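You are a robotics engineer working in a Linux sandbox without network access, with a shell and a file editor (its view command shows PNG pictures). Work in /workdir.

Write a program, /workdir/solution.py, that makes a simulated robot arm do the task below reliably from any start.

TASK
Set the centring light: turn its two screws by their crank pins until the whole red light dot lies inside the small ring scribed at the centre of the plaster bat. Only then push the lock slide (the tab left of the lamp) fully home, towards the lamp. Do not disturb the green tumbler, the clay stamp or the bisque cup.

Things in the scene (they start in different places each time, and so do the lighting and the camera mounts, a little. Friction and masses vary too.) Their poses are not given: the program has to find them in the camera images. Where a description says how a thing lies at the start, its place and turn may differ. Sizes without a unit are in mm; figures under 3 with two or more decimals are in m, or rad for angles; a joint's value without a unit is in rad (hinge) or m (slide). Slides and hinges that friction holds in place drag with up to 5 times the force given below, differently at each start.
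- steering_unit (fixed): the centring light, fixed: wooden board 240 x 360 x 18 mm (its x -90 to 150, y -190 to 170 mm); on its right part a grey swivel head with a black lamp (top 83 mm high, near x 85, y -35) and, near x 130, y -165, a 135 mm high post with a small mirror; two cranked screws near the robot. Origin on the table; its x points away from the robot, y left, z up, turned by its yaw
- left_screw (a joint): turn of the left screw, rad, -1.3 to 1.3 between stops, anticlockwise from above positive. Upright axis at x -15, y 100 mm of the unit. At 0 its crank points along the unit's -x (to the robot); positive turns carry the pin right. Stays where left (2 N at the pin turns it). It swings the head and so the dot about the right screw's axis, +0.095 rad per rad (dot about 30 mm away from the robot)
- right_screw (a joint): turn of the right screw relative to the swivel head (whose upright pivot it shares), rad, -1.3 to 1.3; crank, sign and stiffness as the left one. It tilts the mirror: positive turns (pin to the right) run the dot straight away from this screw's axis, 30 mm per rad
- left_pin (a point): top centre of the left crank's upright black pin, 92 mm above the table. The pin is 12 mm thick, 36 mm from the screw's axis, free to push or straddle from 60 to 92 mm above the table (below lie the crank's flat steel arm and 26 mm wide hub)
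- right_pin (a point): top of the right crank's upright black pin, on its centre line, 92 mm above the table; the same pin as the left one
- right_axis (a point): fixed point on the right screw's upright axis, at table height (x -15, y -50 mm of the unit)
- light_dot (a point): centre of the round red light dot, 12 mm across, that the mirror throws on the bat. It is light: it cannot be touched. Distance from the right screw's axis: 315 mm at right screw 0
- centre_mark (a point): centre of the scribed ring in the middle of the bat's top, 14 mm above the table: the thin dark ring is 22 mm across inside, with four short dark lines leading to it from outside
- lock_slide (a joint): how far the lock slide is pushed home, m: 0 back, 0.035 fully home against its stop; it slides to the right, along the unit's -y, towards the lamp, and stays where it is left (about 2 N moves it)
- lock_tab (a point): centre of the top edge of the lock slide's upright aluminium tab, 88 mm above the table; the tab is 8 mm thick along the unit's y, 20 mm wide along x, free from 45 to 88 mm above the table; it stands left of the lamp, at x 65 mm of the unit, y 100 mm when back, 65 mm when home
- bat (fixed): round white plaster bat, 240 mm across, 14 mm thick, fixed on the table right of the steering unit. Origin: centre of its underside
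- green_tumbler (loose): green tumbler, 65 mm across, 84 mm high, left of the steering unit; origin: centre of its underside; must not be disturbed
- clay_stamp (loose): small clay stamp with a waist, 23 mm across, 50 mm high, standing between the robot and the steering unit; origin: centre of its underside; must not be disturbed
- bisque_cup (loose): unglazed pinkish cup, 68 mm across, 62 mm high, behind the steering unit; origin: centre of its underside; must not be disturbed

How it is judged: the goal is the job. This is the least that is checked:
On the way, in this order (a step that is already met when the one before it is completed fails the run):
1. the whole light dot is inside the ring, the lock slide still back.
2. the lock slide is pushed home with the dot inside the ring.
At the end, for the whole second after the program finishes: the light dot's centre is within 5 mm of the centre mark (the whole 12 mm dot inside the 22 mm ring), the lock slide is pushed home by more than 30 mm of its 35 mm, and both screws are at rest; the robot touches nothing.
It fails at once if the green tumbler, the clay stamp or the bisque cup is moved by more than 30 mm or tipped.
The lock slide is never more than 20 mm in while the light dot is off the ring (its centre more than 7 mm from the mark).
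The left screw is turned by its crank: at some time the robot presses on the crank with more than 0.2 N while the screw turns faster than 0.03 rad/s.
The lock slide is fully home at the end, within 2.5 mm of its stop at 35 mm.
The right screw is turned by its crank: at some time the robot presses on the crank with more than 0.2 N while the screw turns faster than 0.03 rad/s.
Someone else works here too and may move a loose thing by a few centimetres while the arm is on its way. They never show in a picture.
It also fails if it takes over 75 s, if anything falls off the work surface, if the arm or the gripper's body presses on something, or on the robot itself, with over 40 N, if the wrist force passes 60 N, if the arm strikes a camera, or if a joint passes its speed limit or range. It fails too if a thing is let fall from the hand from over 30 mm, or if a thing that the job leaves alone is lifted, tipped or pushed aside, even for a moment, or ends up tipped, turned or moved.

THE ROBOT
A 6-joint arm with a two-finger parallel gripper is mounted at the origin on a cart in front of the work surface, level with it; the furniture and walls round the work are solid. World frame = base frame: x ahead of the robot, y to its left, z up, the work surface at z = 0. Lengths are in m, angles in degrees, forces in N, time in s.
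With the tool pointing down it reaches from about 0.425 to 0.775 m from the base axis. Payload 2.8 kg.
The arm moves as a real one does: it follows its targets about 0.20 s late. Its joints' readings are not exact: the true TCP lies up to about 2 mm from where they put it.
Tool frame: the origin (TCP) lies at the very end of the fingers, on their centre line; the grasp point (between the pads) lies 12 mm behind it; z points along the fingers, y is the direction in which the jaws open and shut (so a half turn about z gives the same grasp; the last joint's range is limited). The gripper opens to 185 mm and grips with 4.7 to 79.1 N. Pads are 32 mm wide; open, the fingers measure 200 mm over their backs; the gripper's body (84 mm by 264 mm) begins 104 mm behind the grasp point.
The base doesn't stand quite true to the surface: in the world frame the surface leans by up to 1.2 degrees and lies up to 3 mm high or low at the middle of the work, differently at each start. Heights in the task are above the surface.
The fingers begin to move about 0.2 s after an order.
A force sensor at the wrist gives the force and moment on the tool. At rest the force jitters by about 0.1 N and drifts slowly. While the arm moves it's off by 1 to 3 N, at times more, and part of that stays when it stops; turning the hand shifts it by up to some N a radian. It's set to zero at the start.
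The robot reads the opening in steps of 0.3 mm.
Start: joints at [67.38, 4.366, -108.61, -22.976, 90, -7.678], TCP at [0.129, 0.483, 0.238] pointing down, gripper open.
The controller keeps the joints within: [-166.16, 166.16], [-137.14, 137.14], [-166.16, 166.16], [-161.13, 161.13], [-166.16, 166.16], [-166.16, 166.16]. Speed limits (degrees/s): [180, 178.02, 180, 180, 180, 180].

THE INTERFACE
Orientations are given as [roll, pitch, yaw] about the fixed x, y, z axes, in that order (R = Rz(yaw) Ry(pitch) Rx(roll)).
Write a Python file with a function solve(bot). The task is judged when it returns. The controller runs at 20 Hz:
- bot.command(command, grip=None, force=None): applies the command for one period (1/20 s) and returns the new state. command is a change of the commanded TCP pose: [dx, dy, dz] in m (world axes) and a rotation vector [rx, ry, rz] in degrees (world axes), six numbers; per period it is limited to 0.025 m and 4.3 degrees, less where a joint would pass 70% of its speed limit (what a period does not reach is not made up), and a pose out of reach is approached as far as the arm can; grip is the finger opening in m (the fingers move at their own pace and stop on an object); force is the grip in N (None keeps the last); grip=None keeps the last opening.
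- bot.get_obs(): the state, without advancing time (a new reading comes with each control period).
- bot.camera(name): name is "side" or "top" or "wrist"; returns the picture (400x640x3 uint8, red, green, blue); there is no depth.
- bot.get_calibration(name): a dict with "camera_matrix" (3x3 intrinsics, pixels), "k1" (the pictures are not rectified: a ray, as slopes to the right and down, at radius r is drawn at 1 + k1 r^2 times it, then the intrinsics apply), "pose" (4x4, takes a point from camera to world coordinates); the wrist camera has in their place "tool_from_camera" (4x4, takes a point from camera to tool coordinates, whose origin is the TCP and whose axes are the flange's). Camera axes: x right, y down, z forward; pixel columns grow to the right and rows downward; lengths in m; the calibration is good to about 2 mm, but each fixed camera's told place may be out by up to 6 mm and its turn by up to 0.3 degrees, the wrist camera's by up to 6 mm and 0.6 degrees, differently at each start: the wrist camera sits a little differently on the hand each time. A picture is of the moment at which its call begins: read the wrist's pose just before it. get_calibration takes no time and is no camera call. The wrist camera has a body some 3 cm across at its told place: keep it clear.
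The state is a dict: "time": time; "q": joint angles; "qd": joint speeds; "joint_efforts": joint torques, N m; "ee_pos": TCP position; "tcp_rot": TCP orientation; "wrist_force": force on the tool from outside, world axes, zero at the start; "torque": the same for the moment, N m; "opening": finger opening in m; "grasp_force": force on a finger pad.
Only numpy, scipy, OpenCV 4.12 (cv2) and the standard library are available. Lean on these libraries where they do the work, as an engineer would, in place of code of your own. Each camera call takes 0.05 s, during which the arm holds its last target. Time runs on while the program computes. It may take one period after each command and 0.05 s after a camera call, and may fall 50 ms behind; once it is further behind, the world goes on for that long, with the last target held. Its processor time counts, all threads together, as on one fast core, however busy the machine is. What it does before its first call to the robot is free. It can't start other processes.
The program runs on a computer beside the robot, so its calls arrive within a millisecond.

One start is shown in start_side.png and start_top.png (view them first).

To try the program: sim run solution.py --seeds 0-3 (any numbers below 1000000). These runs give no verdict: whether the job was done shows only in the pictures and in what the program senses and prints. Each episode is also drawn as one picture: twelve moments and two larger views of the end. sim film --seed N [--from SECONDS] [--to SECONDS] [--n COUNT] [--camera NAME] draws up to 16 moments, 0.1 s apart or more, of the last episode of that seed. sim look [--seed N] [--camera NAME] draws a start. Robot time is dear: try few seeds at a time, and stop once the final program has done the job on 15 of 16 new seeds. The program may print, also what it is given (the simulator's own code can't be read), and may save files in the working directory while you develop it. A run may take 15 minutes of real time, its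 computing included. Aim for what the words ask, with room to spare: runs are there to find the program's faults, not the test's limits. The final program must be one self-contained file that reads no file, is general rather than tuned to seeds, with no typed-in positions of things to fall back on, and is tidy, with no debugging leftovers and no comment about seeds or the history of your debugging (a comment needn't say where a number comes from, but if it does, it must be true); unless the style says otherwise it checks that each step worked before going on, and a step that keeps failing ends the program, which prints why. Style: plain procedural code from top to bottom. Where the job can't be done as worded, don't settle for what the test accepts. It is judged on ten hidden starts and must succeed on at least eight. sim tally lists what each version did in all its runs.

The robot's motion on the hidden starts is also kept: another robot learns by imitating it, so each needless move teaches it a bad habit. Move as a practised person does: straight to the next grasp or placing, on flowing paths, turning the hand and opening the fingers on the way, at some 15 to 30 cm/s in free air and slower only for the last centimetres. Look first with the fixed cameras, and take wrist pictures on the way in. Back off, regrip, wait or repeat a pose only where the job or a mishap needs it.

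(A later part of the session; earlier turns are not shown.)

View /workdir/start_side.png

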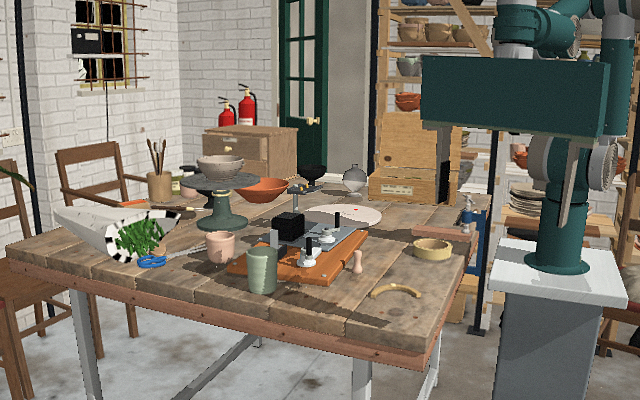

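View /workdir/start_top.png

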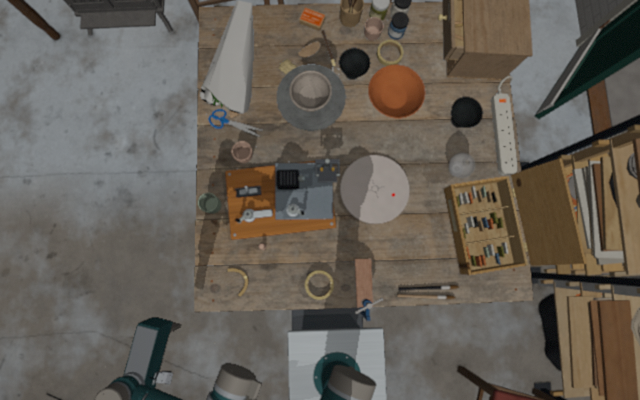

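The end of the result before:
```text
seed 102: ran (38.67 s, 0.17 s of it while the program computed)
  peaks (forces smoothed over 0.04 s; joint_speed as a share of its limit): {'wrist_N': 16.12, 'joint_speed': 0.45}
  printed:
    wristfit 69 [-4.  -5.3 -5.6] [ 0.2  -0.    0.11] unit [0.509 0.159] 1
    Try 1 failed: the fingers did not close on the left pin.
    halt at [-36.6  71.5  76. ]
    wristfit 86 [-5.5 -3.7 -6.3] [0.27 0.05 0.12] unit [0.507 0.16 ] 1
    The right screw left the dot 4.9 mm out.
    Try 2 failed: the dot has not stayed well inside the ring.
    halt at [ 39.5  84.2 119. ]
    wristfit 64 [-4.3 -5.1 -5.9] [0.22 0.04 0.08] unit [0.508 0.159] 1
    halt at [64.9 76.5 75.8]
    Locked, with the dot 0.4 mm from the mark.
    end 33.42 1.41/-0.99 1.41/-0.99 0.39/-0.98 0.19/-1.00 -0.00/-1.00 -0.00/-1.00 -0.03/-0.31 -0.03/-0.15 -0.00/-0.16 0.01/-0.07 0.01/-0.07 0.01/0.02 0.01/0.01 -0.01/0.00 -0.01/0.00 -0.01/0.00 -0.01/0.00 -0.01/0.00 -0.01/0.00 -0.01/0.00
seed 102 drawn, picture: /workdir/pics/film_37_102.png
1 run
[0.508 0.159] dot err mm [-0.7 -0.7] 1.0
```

```bash
cd /workdir; sed -n '1,40p;265,520p' solution.py; sim run solution.py --seeds 200-215 | grep -v -e printed
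```

```text
"""Centre the light dot with the two cranks, then push the lock slide home.

The top camera finds the unit, the cranks, the ring and the dot. The wrist camera, checked
against the finger pads, corrects the unit's pose on the way in. Each pin is pinched and carried
round its screw while the top camera watches the dot; the slide's stop is found by touch.
Lengths are in m, angles in rad, forces in N, times in s.
"""
import cv2
import numpy as np
from scipy.optimize import least_squares
from scipy.spatial.transform import Rotation

# The steering unit, in its own frame.
BOARD_X, BOARD_Y, BOARD_TOP = (-0.090, 0.150), (-0.190, 0.170), 0.018
AXIS = {"left": np.array([-0.015, 0.100]), "right": np.array([-0.015, -0.050])}
CRANK_RADIUS, PIN_WIDTH, SCREW_RANGE = 0.036, 0.012, 1.3
HEAD_PER_LEFT, DOT_PER_RIGHT = 0.095, 0.030
TAB_X, TAB_BACK, TAB_HOME, TAB_THICKNESS = 0.065, 0.100, 0.065, 0.008
BAT_RADIUS, BAT_TOP, RING_RADIUS = 0.120, 0.014, 0.012

# The hand and its motion.
PERIOD, LAG = 0.05, 0.2
MAX_STEP, MAX_TURN = 0.024, np.radians(4.2)
SPEED, TURN_RATE = 0.20, np.radians(50)          # means over a move
WORK_HEIGHT, CLEAR_HEIGHT = 0.075, 0.118         # of the fingertips above the table
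VIEW_HEIGHT = 0.175                              # the wrist camera sees across the board
OPENING, PINCH_FORCE = 0.046, 8.0
PAD_HALF_WIDTH, FINGER_THICKNESS = 0.0155, 0.007
HEIGHT_BIAS = 0.006                              # the wrist fit reads this low, as measured by touch
COAST_TIME = 0.13                                # a slowing pin goes on this long after "open"
BUMP_FORCE = 10.0                                # upward, on the way down
STOP_FORCE = 7.0                                 # over the slide's drag
ABORT_FORCE = 40.0

SCREW_TOLERANCE, DOT_TOLERANCE = 0.0025, 0.004   # dot to mark: per screw, and in all
TRIES = 3


class StepFailed(Exception):
    """A step of the job could not be done; the message says why."""
    redness = red - (green + blue) / 2
    redness -= np.median(redness[::4, ::4])
    redness[np.linalg.norm(grid[..., :2] - mark, axis=2) > BAT_RADIUS - 0.004] = 0
    peak = peak_of(redness)
    if redness[peak] < 35:
        raise StepFailed("the light dot is not to be seen on the bat")
    weights = np.clip(redness - 0.3 * redness[peak], 0, None)
    weights[np.linalg.norm(grid - grid[peak], axis=2) > 0.014] = 0
    return np.tensordot(weights, grid[..., :2]) / weights.sum()


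def turns_needed(dot, mark):
    """For each screw: the turn that is still to make, and how far that moves the dot."""
    to_dot, to_mark = complex(*(dot - AXIS["right"])), complex(*(mark - AXIS["right"]))
    swing, run = np.angle(to_mark / to_dot), abs(to_mark) - abs(to_dot)
    return {"left": (swing / HEAD_PER_LEFT, abs(swing * to_mark)), "right": (run / DOT_PER_RIGHT, abs(run))}


# ---------------------------------------------------------------- moving the hand
# The hand always points down. Its place is [x, y, z, yaw] of a point one crank radius ahead of
# the fingertips: with that point on a screw's axis, a change of yaw alone turns the crank.
# Planned moves may overlap in time; their sum is a path with rounded corners.

def place_of(obs):
    pose = tool_pose(obs)
    return np.r_[transform(pose, [CRANK_RADIUS, 0, 0]), yaw_of(pose)]


def fingertips_of(place):
    return place[:3] - CRANK_RADIUS * np.array([np.cos(place[3]), np.sin(place[3]), 0])


def crank_place(unit, name, angle, height):
    return np.r_[transform(unit, [*AXIS[name], height]), yaw_of(unit) + angle]


def slide_place(unit, y, height):
    return np.r_[transform(unit, [TAB_X + CRANK_RADIUS, y, height]), yaw_of(unit)]


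def now(bot):
    return bot.get_obs()["time"]


def plan(hand, goal, start, duration=None):
    """Add an eased move from the last planned goal to this one. Returns when it will end."""
    change = goal - hand["goal"]
    if duration is None:
        duration = max(0.2 + np.linalg.norm(change[:3]) / SPEED, abs(change[3]) / TURN_RATE, 0.35)
    hand["moves"].append((start, duration, change))
    hand["goal"] = goal
    return start + duration


def step(bot, hand, grip=None, force=None):
    """Run the planned moves for one period. Returns the new state."""
    time, target = now(bot) + PERIOD, hand["goal"].copy()
    for start, duration, change in hand["moves"]:
        target -= change * (1 + np.cos(np.pi * np.clip((time - start) / duration, 0, 1))) / 2
    shift = fingertips_of(target) - fingertips_of(hand["sent"])
    share = 1 / max(1, np.linalg.norm(shift) / MAX_STEP, abs(target[3] - hand["sent"][3]) / MAX_TURN)
    target = hand["sent"] + share * (target - hand["sent"])
    shift = fingertips_of(target) - fingertips_of(hand["sent"])
    obs = bot.command([*shift, 0, 0, np.degrees(target[3] - hand["sent"][3])], grip=grip, force=force)
    hand["sent"] = target
    return obs


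def halt(bot, hand):
    """Drop the planned moves and bring the target back to where the hand is."""
    hand["goal"], hand["moves"] = place_of(bot.get_obs()), []
    step(bot, hand)


def follow(bot, hand, until, direction=(0, 0, 0), limit=np.inf):
    """Run the planned moves up to a time.

    Halts early and returns True if the force on the hand along direction passes limit.
    """
    while now(bot) < until - PERIOD / 2:
        force = step(bot, hand)["wrist_force"]
        if np.linalg.norm(force) > ABORT_FORCE:
            raise StepFailed("the hand met an unexpected force")
        if force @ direction > limit:
            halt(bot, hand)
            return True
    return False


def rise(bot, hand):
    """Lift the fingertips clear of the pins and the tab, until it is time to move on sideways."""
    end = plan(hand, hand["goal"] + [0, 0, CLEAR_HEIGHT - WORK_HEIGHT, 0], now(bot) + 0.1, 0.45)
    follow(bot, hand, end - 0.25)


def descend(bot, hand, height, what):
    """Lower the fingertips from a height to working height, stopping if they land on something."""
    drop = height - WORK_HEIGHT
    end = plan(hand, hand["goal"] - [0, 0, drop, 0], now(bot), 0.35 + drop / 0.17)
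    if follow(bot, hand, end - 0.1, (0, 0, 1), BUMP_FORCE):
        raise StepFailed(f"the fingers came down on something at {what}")


# ---------------------------------------------------------------- the steps of the job

def survey(bot):
    """From the top camera: the unit's pose, the camera in the unit's frame, cranks, mark and dot."""
    picture, top = bot.camera("top"), bot.get_calibration("top")
    unit, support = fit_board(picture, top, search_board(picture, top), (4, 2), 1e-4, 1e-4)
    if support < 40:
        raise StepFailed("the board's outline is not clear in the top picture")
    # Measured in the unit's frame, the top camera's mounting error cancels.
    top = dict(top, pose=np.linalg.inv(unit) @ top["pose"])
    cranks = {name: find_crank(picture, top, name) for name in AXIS}
    mark = find_mark(picture, top)
    return unit, top, cranks, mark, find_dot(picture, top, mark)


def approach_unit(bot, hand, wrist, unit, angle):
    """Head for a place above the left pin. Returns the unit's pose, corrected by the wrist camera."""
    arrival = plan(hand, crank_place(unit, "left", angle, VIEW_HEIGHT), now(bot))
    step(bot, hand, grip=OPENING, force=PINCH_FORCE)
    for time in (arrival - 0.15, arrival + LAG):
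        follow(bot, hand, time)
        camera = dict(wrist, pose=tool_pose(bot.get_obs()) @ wrist["pose"])
        seen, support = fit_board(bot.camera("wrist"), camera, unit, (20, 8, 3), 0.005, 0.01)
        if support >= 35 and np.linalg.norm(seen[:3, 3] - unit[:3, 3]) < 0.03:
            seen[2, 3] += HEIGHT_BIAS
            plan(hand, crank_place(seen, "left", angle, VIEW_HEIGHT), now(bot), 0.5)
            return seen
    raise StepFailed("the board's outline is not clear in the wrist pictures")


def pinch_pin(bot, hand, name):
    """Close the fingers and check that they have stopped on the pin."""
    deadline = now(bot) + 1.5
    while now(bot) < deadline:
        obs = step(bot, hand, grip=0.0)
        if obs["grasp_force"] > PINCH_FORCE / 4 and abs(obs["opening"] - PIN_WIDTH) < 0.003:
            return
    raise StepFailed(f"the fingers did not close on the {name} pin")


def pin_angle(obs, unit, name):
    """Angle of the fingertips about a screw's axis, counted as the crank's is."""
    x, y = AXIS[name] - transform(np.linalg.inv(unit), obs["ee_pos"])[:2]
    return np.arctan2(y, x)


def carry_pin(bot, hand, unit, top, mark, name, turn):
    """Sweep the pinched pin round its screw. Returns when it is time to order the fingers open.

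    The arm gives a little under load, so the end of the sweep is steered by where the fingertips
    really are, and the angle to reach is renewed twice from the dot.
    """
    obs = bot.get_obs()
    wanted, looks = pin_angle(obs, unit, name) + turn, [0.18, 0.5]
    deadline = plan(hand, hand["goal"] + [0, 0, 0, turn], now(bot)) + 3
    while now(bot) < deadline:
        if abs(wanted) > SCREW_RANGE + 0.2:
            raise StepFailed(f"the ring lies beyond the {name} screw's range")
        before = pin_angle(bot.get_obs(), unit, name)
        follow(bot, hand, now(bot) + PERIOD)
        obs = bot.get_obs()
        angle = pin_angle(obs, unit, name)
        coast = (angle - before) * COAST_TIME / PERIOD
        if looks and np.sign(turn) * (wanted - angle) < looks[-1]:
            looks.pop()
            wanted = angle + turns_needed(find_dot(bot.camera("top"), top, mark), mark)[name][0]
        elif np.sign(turn) * (wanted - angle - coast) < 0.01:
            return
        if len(looks) < 2:
            plan(hand, np.r_[hand["goal"][:3], place_of(obs)[3] + wanted - angle], now(bot), 0.3)
    raise StepFailed(f"the {name} screw does not turn as it should")


def set_screw(bot, hand, unit, top, mark, name, turn, height):
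    """From a height above its pin, turn a screw until its share of the dot's error is gone.

    Returns the dot's place, with the hand on its way up.
    """
    for _ in range(TRIES):
        descend(bot, hand, height, f"the {name} pin")
        pinch_pin(bot, hand, name)
        carry_pin(bot, hand, unit, top, mark, name, turn)
        step(bot, hand, grip=OPENING)
        rise(bot, hand)
        dot = find_dot(bot.camera("top"), top, mark)
        turn, error = turns_needed(dot, mark)[name]
        if error < SCREW_TOLERANCE:
            return dot
        print(f"The {name} screw left the dot {error * 1000:.1f} mm out.")
        height = CLEAR_HEIGHT
    raise StepFailed(f"the dot does not follow the {name} screw")


def dot_error(bot, top, mark):
    return np.linalg.norm(find_dot(bot.camera("top"), top, mark) - mark)


def push_slide(bot, hand, unit):
    """Push the tab with the shut fingers until the force rises at its stop, then ease off."""
    home, left = TAB_HOME + TAB_THICKNESS / 2 + FINGER_THICKNESS, unit[:3, 1]
    unloaded = bot.get_obs()["wrist_force"] @ left
    end = plan(hand, slide_place(unit, home + 0.003, WORK_HEIGHT), now(bot), 0.9)
    creep_end = plan(hand, slide_place(unit, home - 0.016, WORK_HEIGHT), end - 0.45, 1.7)
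    stopped = follow(bot, hand, end - 0.05, left, unloaded + ABORT_FORCE / 2)
    if not stopped:
        stopped = follow(bot, hand, creep_end + LAG, left, bot.get_obs()["wrist_force"] @ left + STOP_FORCE)
    short = transform(np.linalg.inv(unit), bot.get_obs()["ee_pos"])[1] - home
    if not stopped or abs(short) > 0.008:
        raise StepFailed("the lock slide's stop was not felt where it should be")
    plan(hand, slide_place(unit, home + short + 0.006, WORK_HEIGHT), now(bot), 0.3)


def do_job(bot, hand, wrist):
    unit, top, cranks, mark, dot = survey(bot)

    # The left screw swings the dot sideways.
    left_turn, _ = turns_needed(dot, mark)["left"]
    unit = approach_unit(bot, hand, wrist, unit, cranks["left"])
    dot = set_screw(bot, hand, unit, top, mark, "left", left_turn, VIEW_HEIGHT)

    # The right crank has swung with the head; it runs the dot in or out.
    right_turn, _ = turns_needed(dot, mark)["right"]
    angle = cranks["right"] + HEAD_PER_LEFT * left_turn
    arrival = plan(hand, crank_place(unit, "right", angle, CLEAR_HEIGHT), now(bot))
    follow(bot, hand, arrival - 0.2)
    set_screw(bot, hand, unit, top, mark, "right", right_turn, CLEAR_HEIGHT)

    # Shut the fingers on the way to the tab, and lock only if the dot has stayed in the ring.
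    beside_tab = TAB_BACK + TAB_THICKNESS / 2 + FINGER_THICKNESS + 0.009
    arrival = plan(hand, slide_place(unit, beside_tab, CLEAR_HEIGHT), now(bot))
    follow(bot, hand, arrival - 0.6)
    step(bot, hand, grip=0.0)
    follow(bot, hand, arrival - 0.25)
    if dot_error(bot, top, mark) > DOT_TOLERANCE:
        raise StepFailed("the dot has not stayed well inside the ring")
    descend(bot, hand, CLEAR_HEIGHT, "the lock tab")
    push_slide(bot, hand, unit)
    rise(bot, hand)
    follow(bot, hand, now(bot) + 0.2 + LAG)
    print(f"Locked, with the dot {dot_error(bot, top, mark) * 1000:.1f} mm from the mark.")


def let_go(bot, hand):
    """After a failed step: stop, release any pin and lift the fingers clear of everything."""
    halt(bot, hand)
    if bot.get_obs()["opening"] > PIN_WIDTH / 2:
        step(bot, hand, grip=OPENING)
    goal = hand["goal"].copy()
    goal[2] = max(goal[2], CLEAR_HEIGHT + 0.02)
    end = plan(hand, goal, now(bot) + LAG)
    while now(bot) < end:
        step(bot, hand)

seed 200: ran (15.07 s, 0.07 s of it while the program computed)
  peaks (forces smoothed over 0.04 s; joint_speed as a share of its limit): {'wrist_N': 17.86, 'joint_speed': 0.45}
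    Locked, with the dot 2.6 mm from the mark.
seed 201: ran (14.42 s, 0.07 s of it while the program computed)
  peaks (forces smoothed over 0.04 s; joint_speed as a share of its limit): {'wrist_N': 21.65, 'joint_speed': 0.45}
    Locked, with the dot 1.0 mm from the mark.
seed 202: ran (14.47 s, 0.07 s of it while the program computed)
  peaks (forces smoothed over 0.04 s; joint_speed as a share of its limit): {'wrist_N': 16.62, 'joint_speed': 0.49}
    Locked, with the dot 0.8 mm from the mark.
seed 203: ran (14.32 s, 0.07 s of it while the program computed)
  peaks (forces smoothed over 0.04 s; joint_speed as a share of its limit): {'wrist_N': 17.06, 'joint_speed': 0.45}
    Locked, with the dot 1.0 mm from the mark.
seed 204: ran (13.85 s, 0.05 s of it while the program computed)
  peaks (forces smoothed over 0.04 s; joint_speed as a share of its limit): {'wrist_N': 17.63, 'joint_speed': 0.55}
    Locked, with the dot 1.0 mm from the mark.
seed 205: ran (14.01 s, 0.06 s of it while the program computed)
  peaks (forces smoothed over 0.04 s; joint_speed as a share of its limit): {'wrist_N': 15.69, 'joint_speed': 0.44}
    Locked, with the dot 0.3 mm from the mark.
seed 206: ran (14.41 s, 0.06 s of it while the program computed)
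  peaks (forces smoothed over 0.04 s; joint_speed as a share of its limit): {'wrist_N': 18.72, 'joint_speed': 0.45}
    Locked, with the dot 1.4 mm from the mark.
seed 207: ran (14.61 s, 0.06 s of it while the program computed)
  peaks (forces smoothed over 0.04 s; joint_speed as a share of its limit): {'wrist_N': 16.32, 'joint_speed': 0.45}
    Locked, with the dot 0.8 mm from the mark.
seed 208: ran (16.11 s, 0.06 s of it while the program computed)
  peaks (forces smoothed over 0.04 s; joint_speed as a share of its limit): {'wrist_N': 20.12, 'joint_speed': 0.46}
    Locked, with the dot 0.6 mm from the mark.
seed 209: ran (14.88 s, 0.08 s of it while the program computed)
  peaks (forces smoothed over 0.04 s; joint_speed as a share of its limit): {'wrist_N': 21.96, 'joint_speed': 0.47}
    Locked, with the dot 0.3 mm from the mark.
seed 210: ran (13.87 s, 0.07 s of it while the program computed)
  peaks (forces smoothed over 0.04 s; joint_speed as a share of its limit): {'wrist_N': 17.36, 'joint_speed': 0.58}
    Locked, with the dot 1.5 mm from the mark.
seed 211: ran (15.12 s, 0.07 s of it while the program computed)
  peaks (forces smoothed over 0.04 s; joint_speed as a share of its limit): {'wrist_N': 15.48, 'joint_speed': 0.46}
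    Locked, with the dot 0.4 mm from the mark.
seed 212: ran (13.75 s, 0.05 s of it while the program computed)
  peaks (forces smoothed over 0.04 s; joint_speed as a share of its limit): {'wrist_N': 17.17, 'joint_speed': 0.43}
    Locked, with the dot 1.5 mm from the mark.
seed 213: ran (14.56 s, 0.06 s of it while the program computed)
  peaks (forces smoothed over 0.04 s; joint_speed as a share of its limit): {'wrist_N': 17.64, 'joint_speed': 0.49}
    Locked, with the dot 0.4 mm from the mark.
seed 214: ran (15.11 s, 0.06 s of it while the program computed)
  peaks (forces smoothed over 0.04 s; joint_speed as a share of its limit): {'wrist_N': 20.14, 'joint_speed': 0.46}
    Locked, with the dot 0.4 mm from the mark.
seed 215: ran (13.56 s, 0.06 s of it while the program computed)
  peaks (forces smoothed over 0.04 s; joint_speed as a share of its limit): {'wrist_N': 17.99, 'joint_speed': 0.45}
    Locked, with the dot 0.8 mm from the mark.
seed 200 drawn, picture: /workdir/pics/film_53_200.png
seed 201 drawn, picture: /workdir/pics/film_53_201.png
seed 202 drawn, picture: /workdir/pics/film_53_202.png
seed 203 drawn, picture: /workdir/pics/film_53_203.png
seed 204 drawn, picture: /workdir/pics/film_53_204.png
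seed 205 drawn, picture: /workdir/pics/film_53_205.png
seed 206 drawn, picture: /workdir/pics/film_53_206.png
seed 207 drawn, picture: /workdir/pics/film_53_207.png
seed 208 drawn, picture: /workdir/pics/film_53_208.png
seed 209 drawn, picture: /workdir/pics/film_53_209.png
seed 210 drawn, picture: /workdir/pics/film_53_210.png
seed 211 drawn, picture: /workdir/pics/film_53_211.png
seed 212 drawn, picture: /workdir/pics/film_53_212.png
seed 213 drawn, picture: /workdir/pics/film_53_213.png
seed 214 drawn, picture: /workdir/pics/film_53_214.png
seed 215 drawn, picture: /workdir/pics/film_53_215.png
16 run
```

```bash
cd /workdir; python3 - <<'E'
import cv2,numpy as np
t=[]
for s in range(200,216):
    a=cv2.imread(f'pics/film_53_{s}.png')
    top=cv2.resize(a[790:990,760:1060],(480,320),interpolation=cv2.INTER_CUBIC); w=a[800:940,60:540]
    t.append(np.vstack([top,w]))
cv2.imwrite('a.png',np.vstack([np.hstack(t[i:i+4]) for i in range(0,16,4)]))
E
sim film --seed 208 --from 2.5 --to 15 --n 16 --camera wrist; sim tally | tail -20
```

View /workdir/a.png

```text
picture: /workdir/pics/part_0_208.png
version 1, probe0.py: 12 runs, on seeds 0-11; peak wrist force 0 N, highest fall 0 mm, largest shift of a thing to be left alone 0 mm
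version 2, probe1.py: 2 runs, on seeds 0-1; peak wrist force 1 N, highest fall 0 mm, largest shift of a thing to be left alone 0 mm
version 3, dev.py: 2 runs, on seeds 0-1; peak wrist force 27 N, highest fall 0 mm, largest shift of a thing to be left alone 0 mm
version 4, dev.py: 4 runs, on seeds 0-3; peak wrist force 23 N, highest fall 0 mm, largest shift of a thing to be left alone 0 mm
version 5, dev.py: 6 runs, on seeds 0-5; peak wrist force 24 N, highest fall 0 mm, largest shift of a thing to be left alone 0 mm
version 6, dev.py: 8 runs, on seeds 100-107; peak wrist force 22 N, highest fall 0 mm, largest shift of a thing to be left alone 0 mm
version 7, devf.py: 1 runs, on seeds 100; peak wrist force 60 N, highest fall 0 mm, largest shift of a thing to be left alone 0 mm
version 8, dev.py: 1 runs, on seeds 100; peak wrist force 17 N, highest fall 0 mm, largest shift of a thing to be left alone 0 mm
version 9, devf.py: 1 runs, on seeds 102; peak wrist force 16 N, highest fall 0 mm, largest shift of a thing to be left alone 0 mm
version 10, solution.py as it stands: 16 runs, on seeds 200-215; peak wrist force 22 N, highest fall 0 mm, largest shift of a thing to be left alone 0 mm
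```

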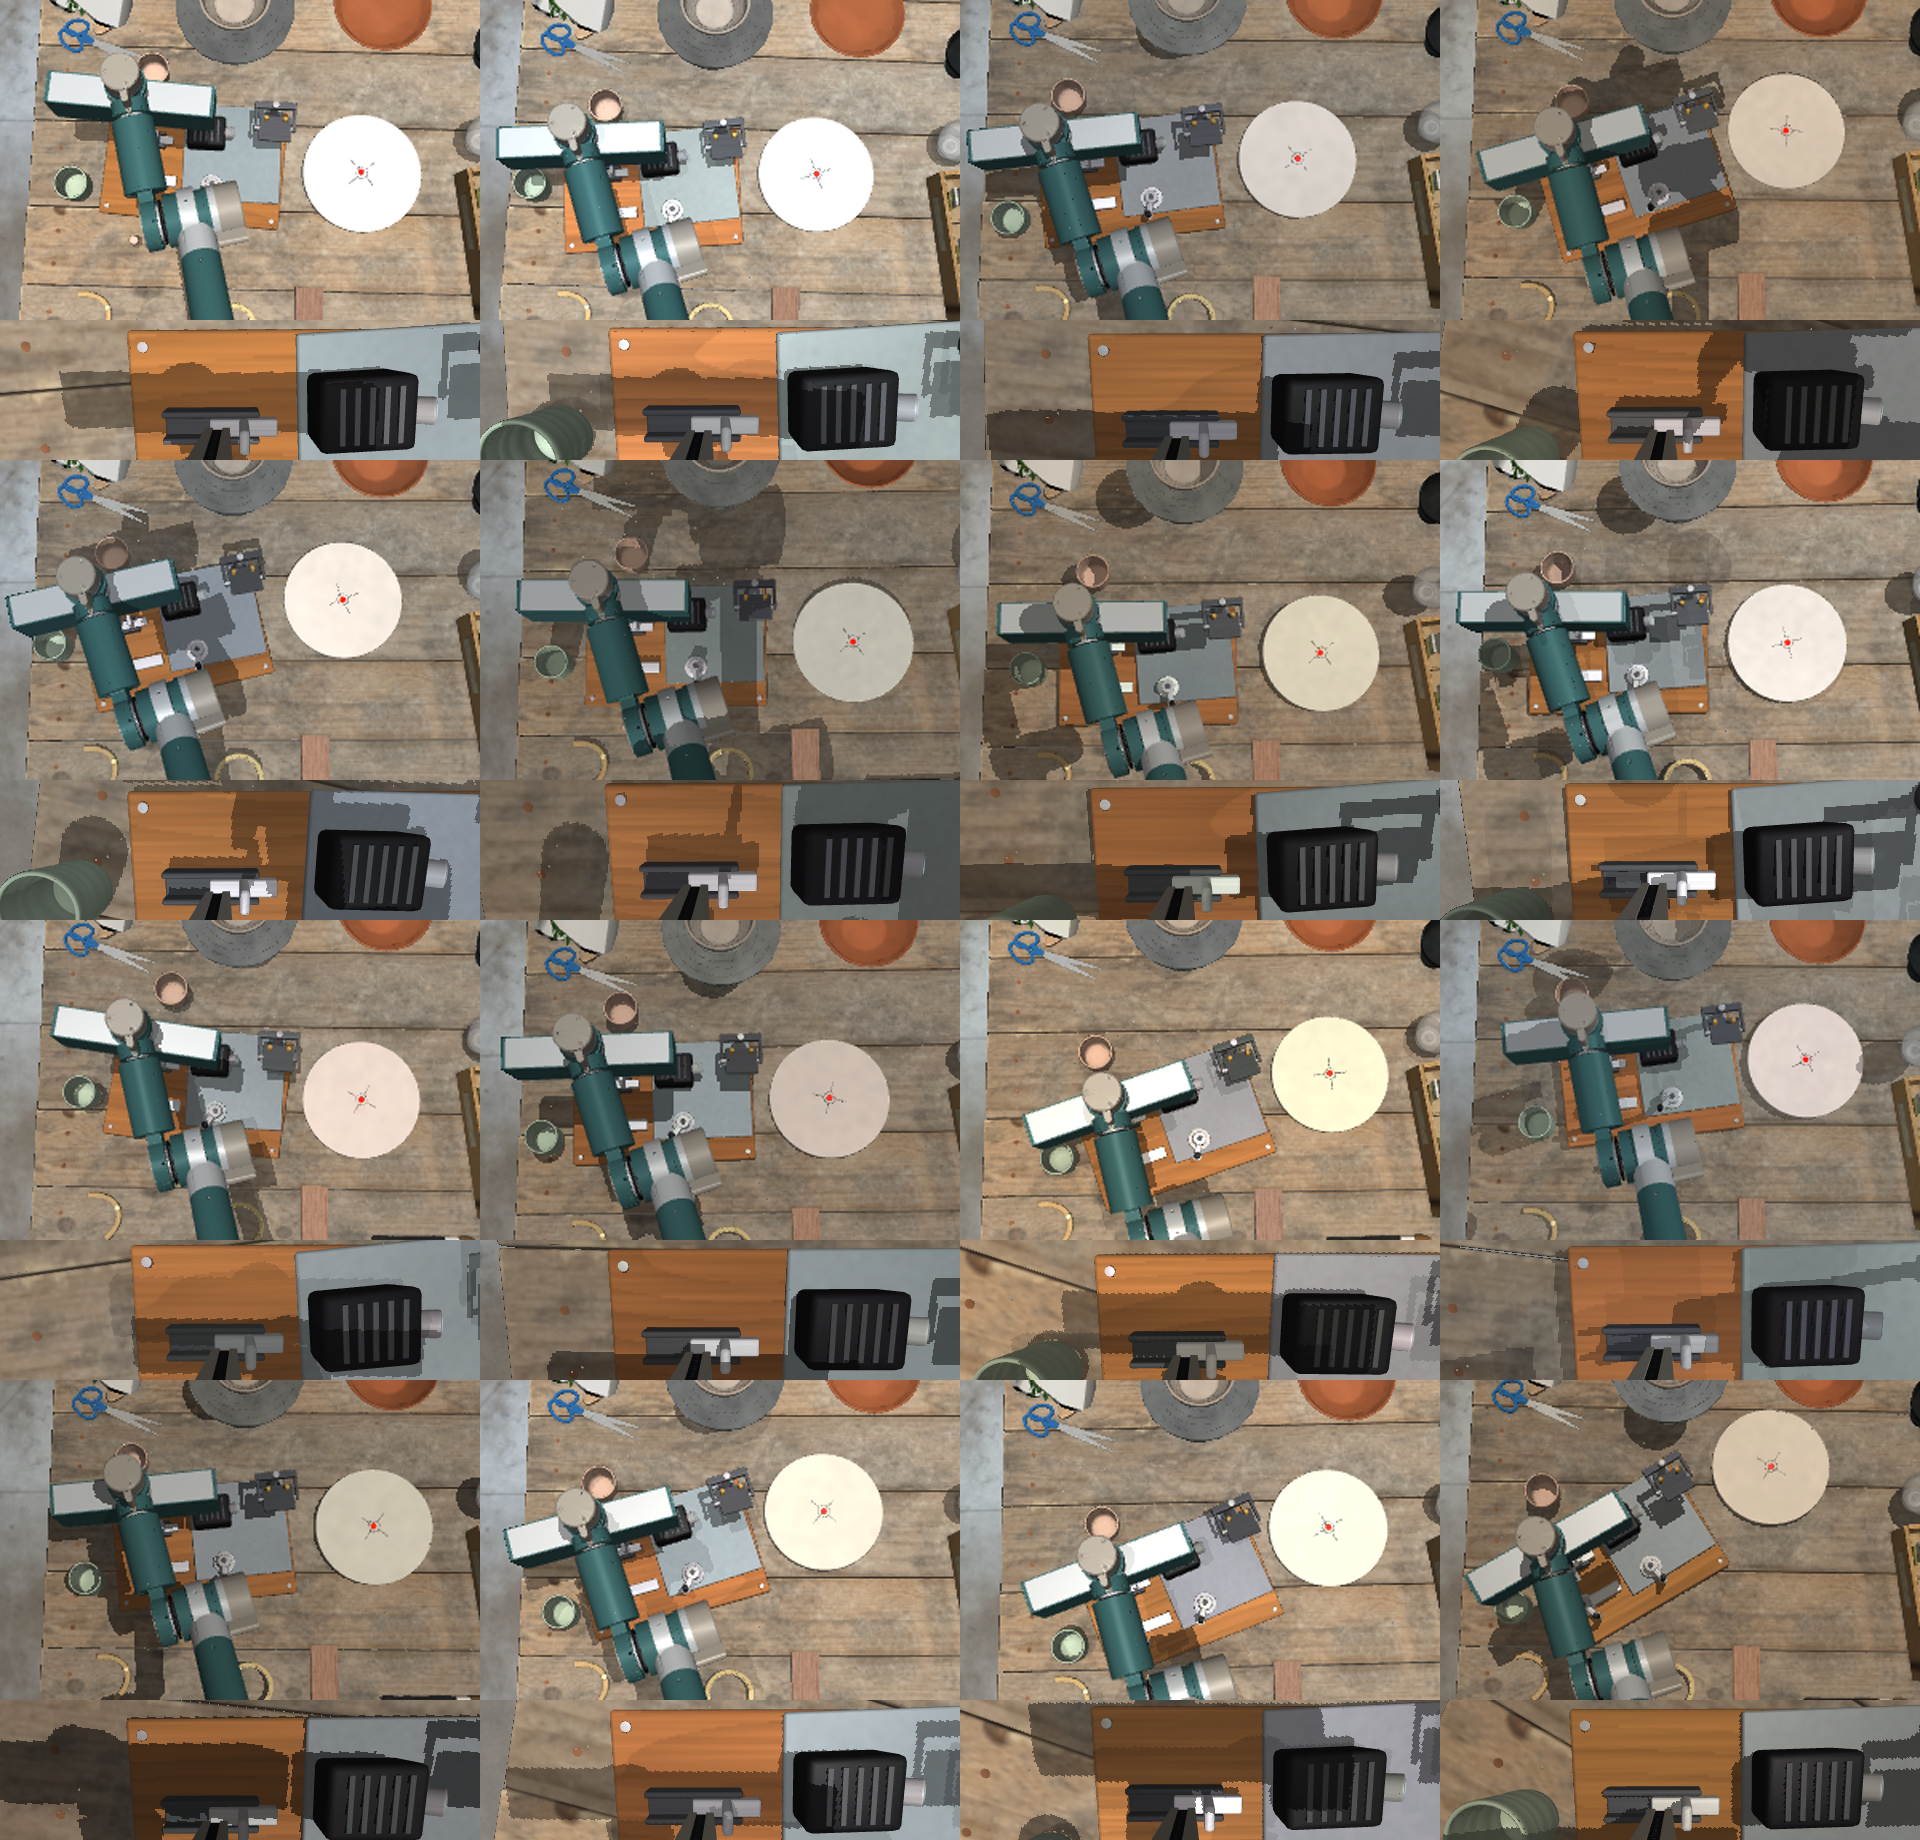

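View /workdir/pics/part_0_208.png

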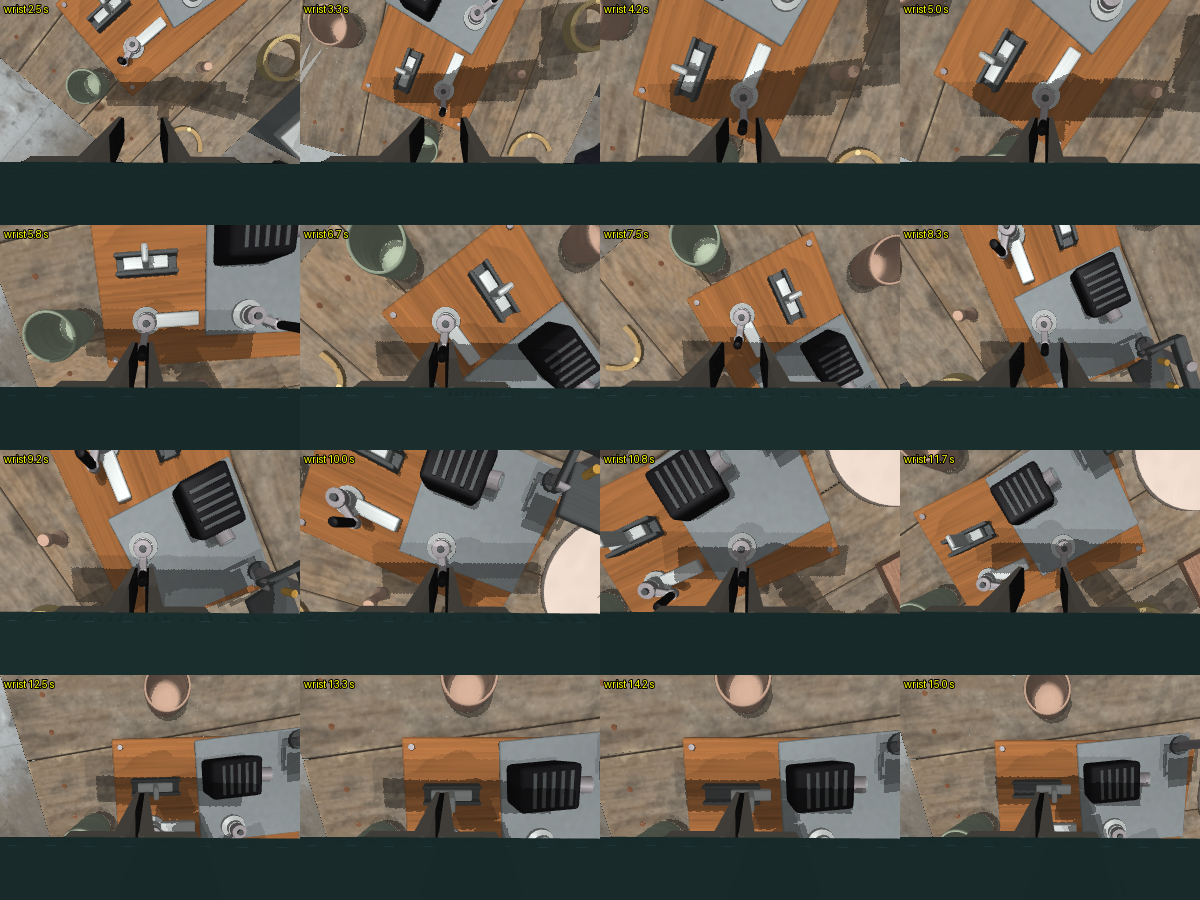

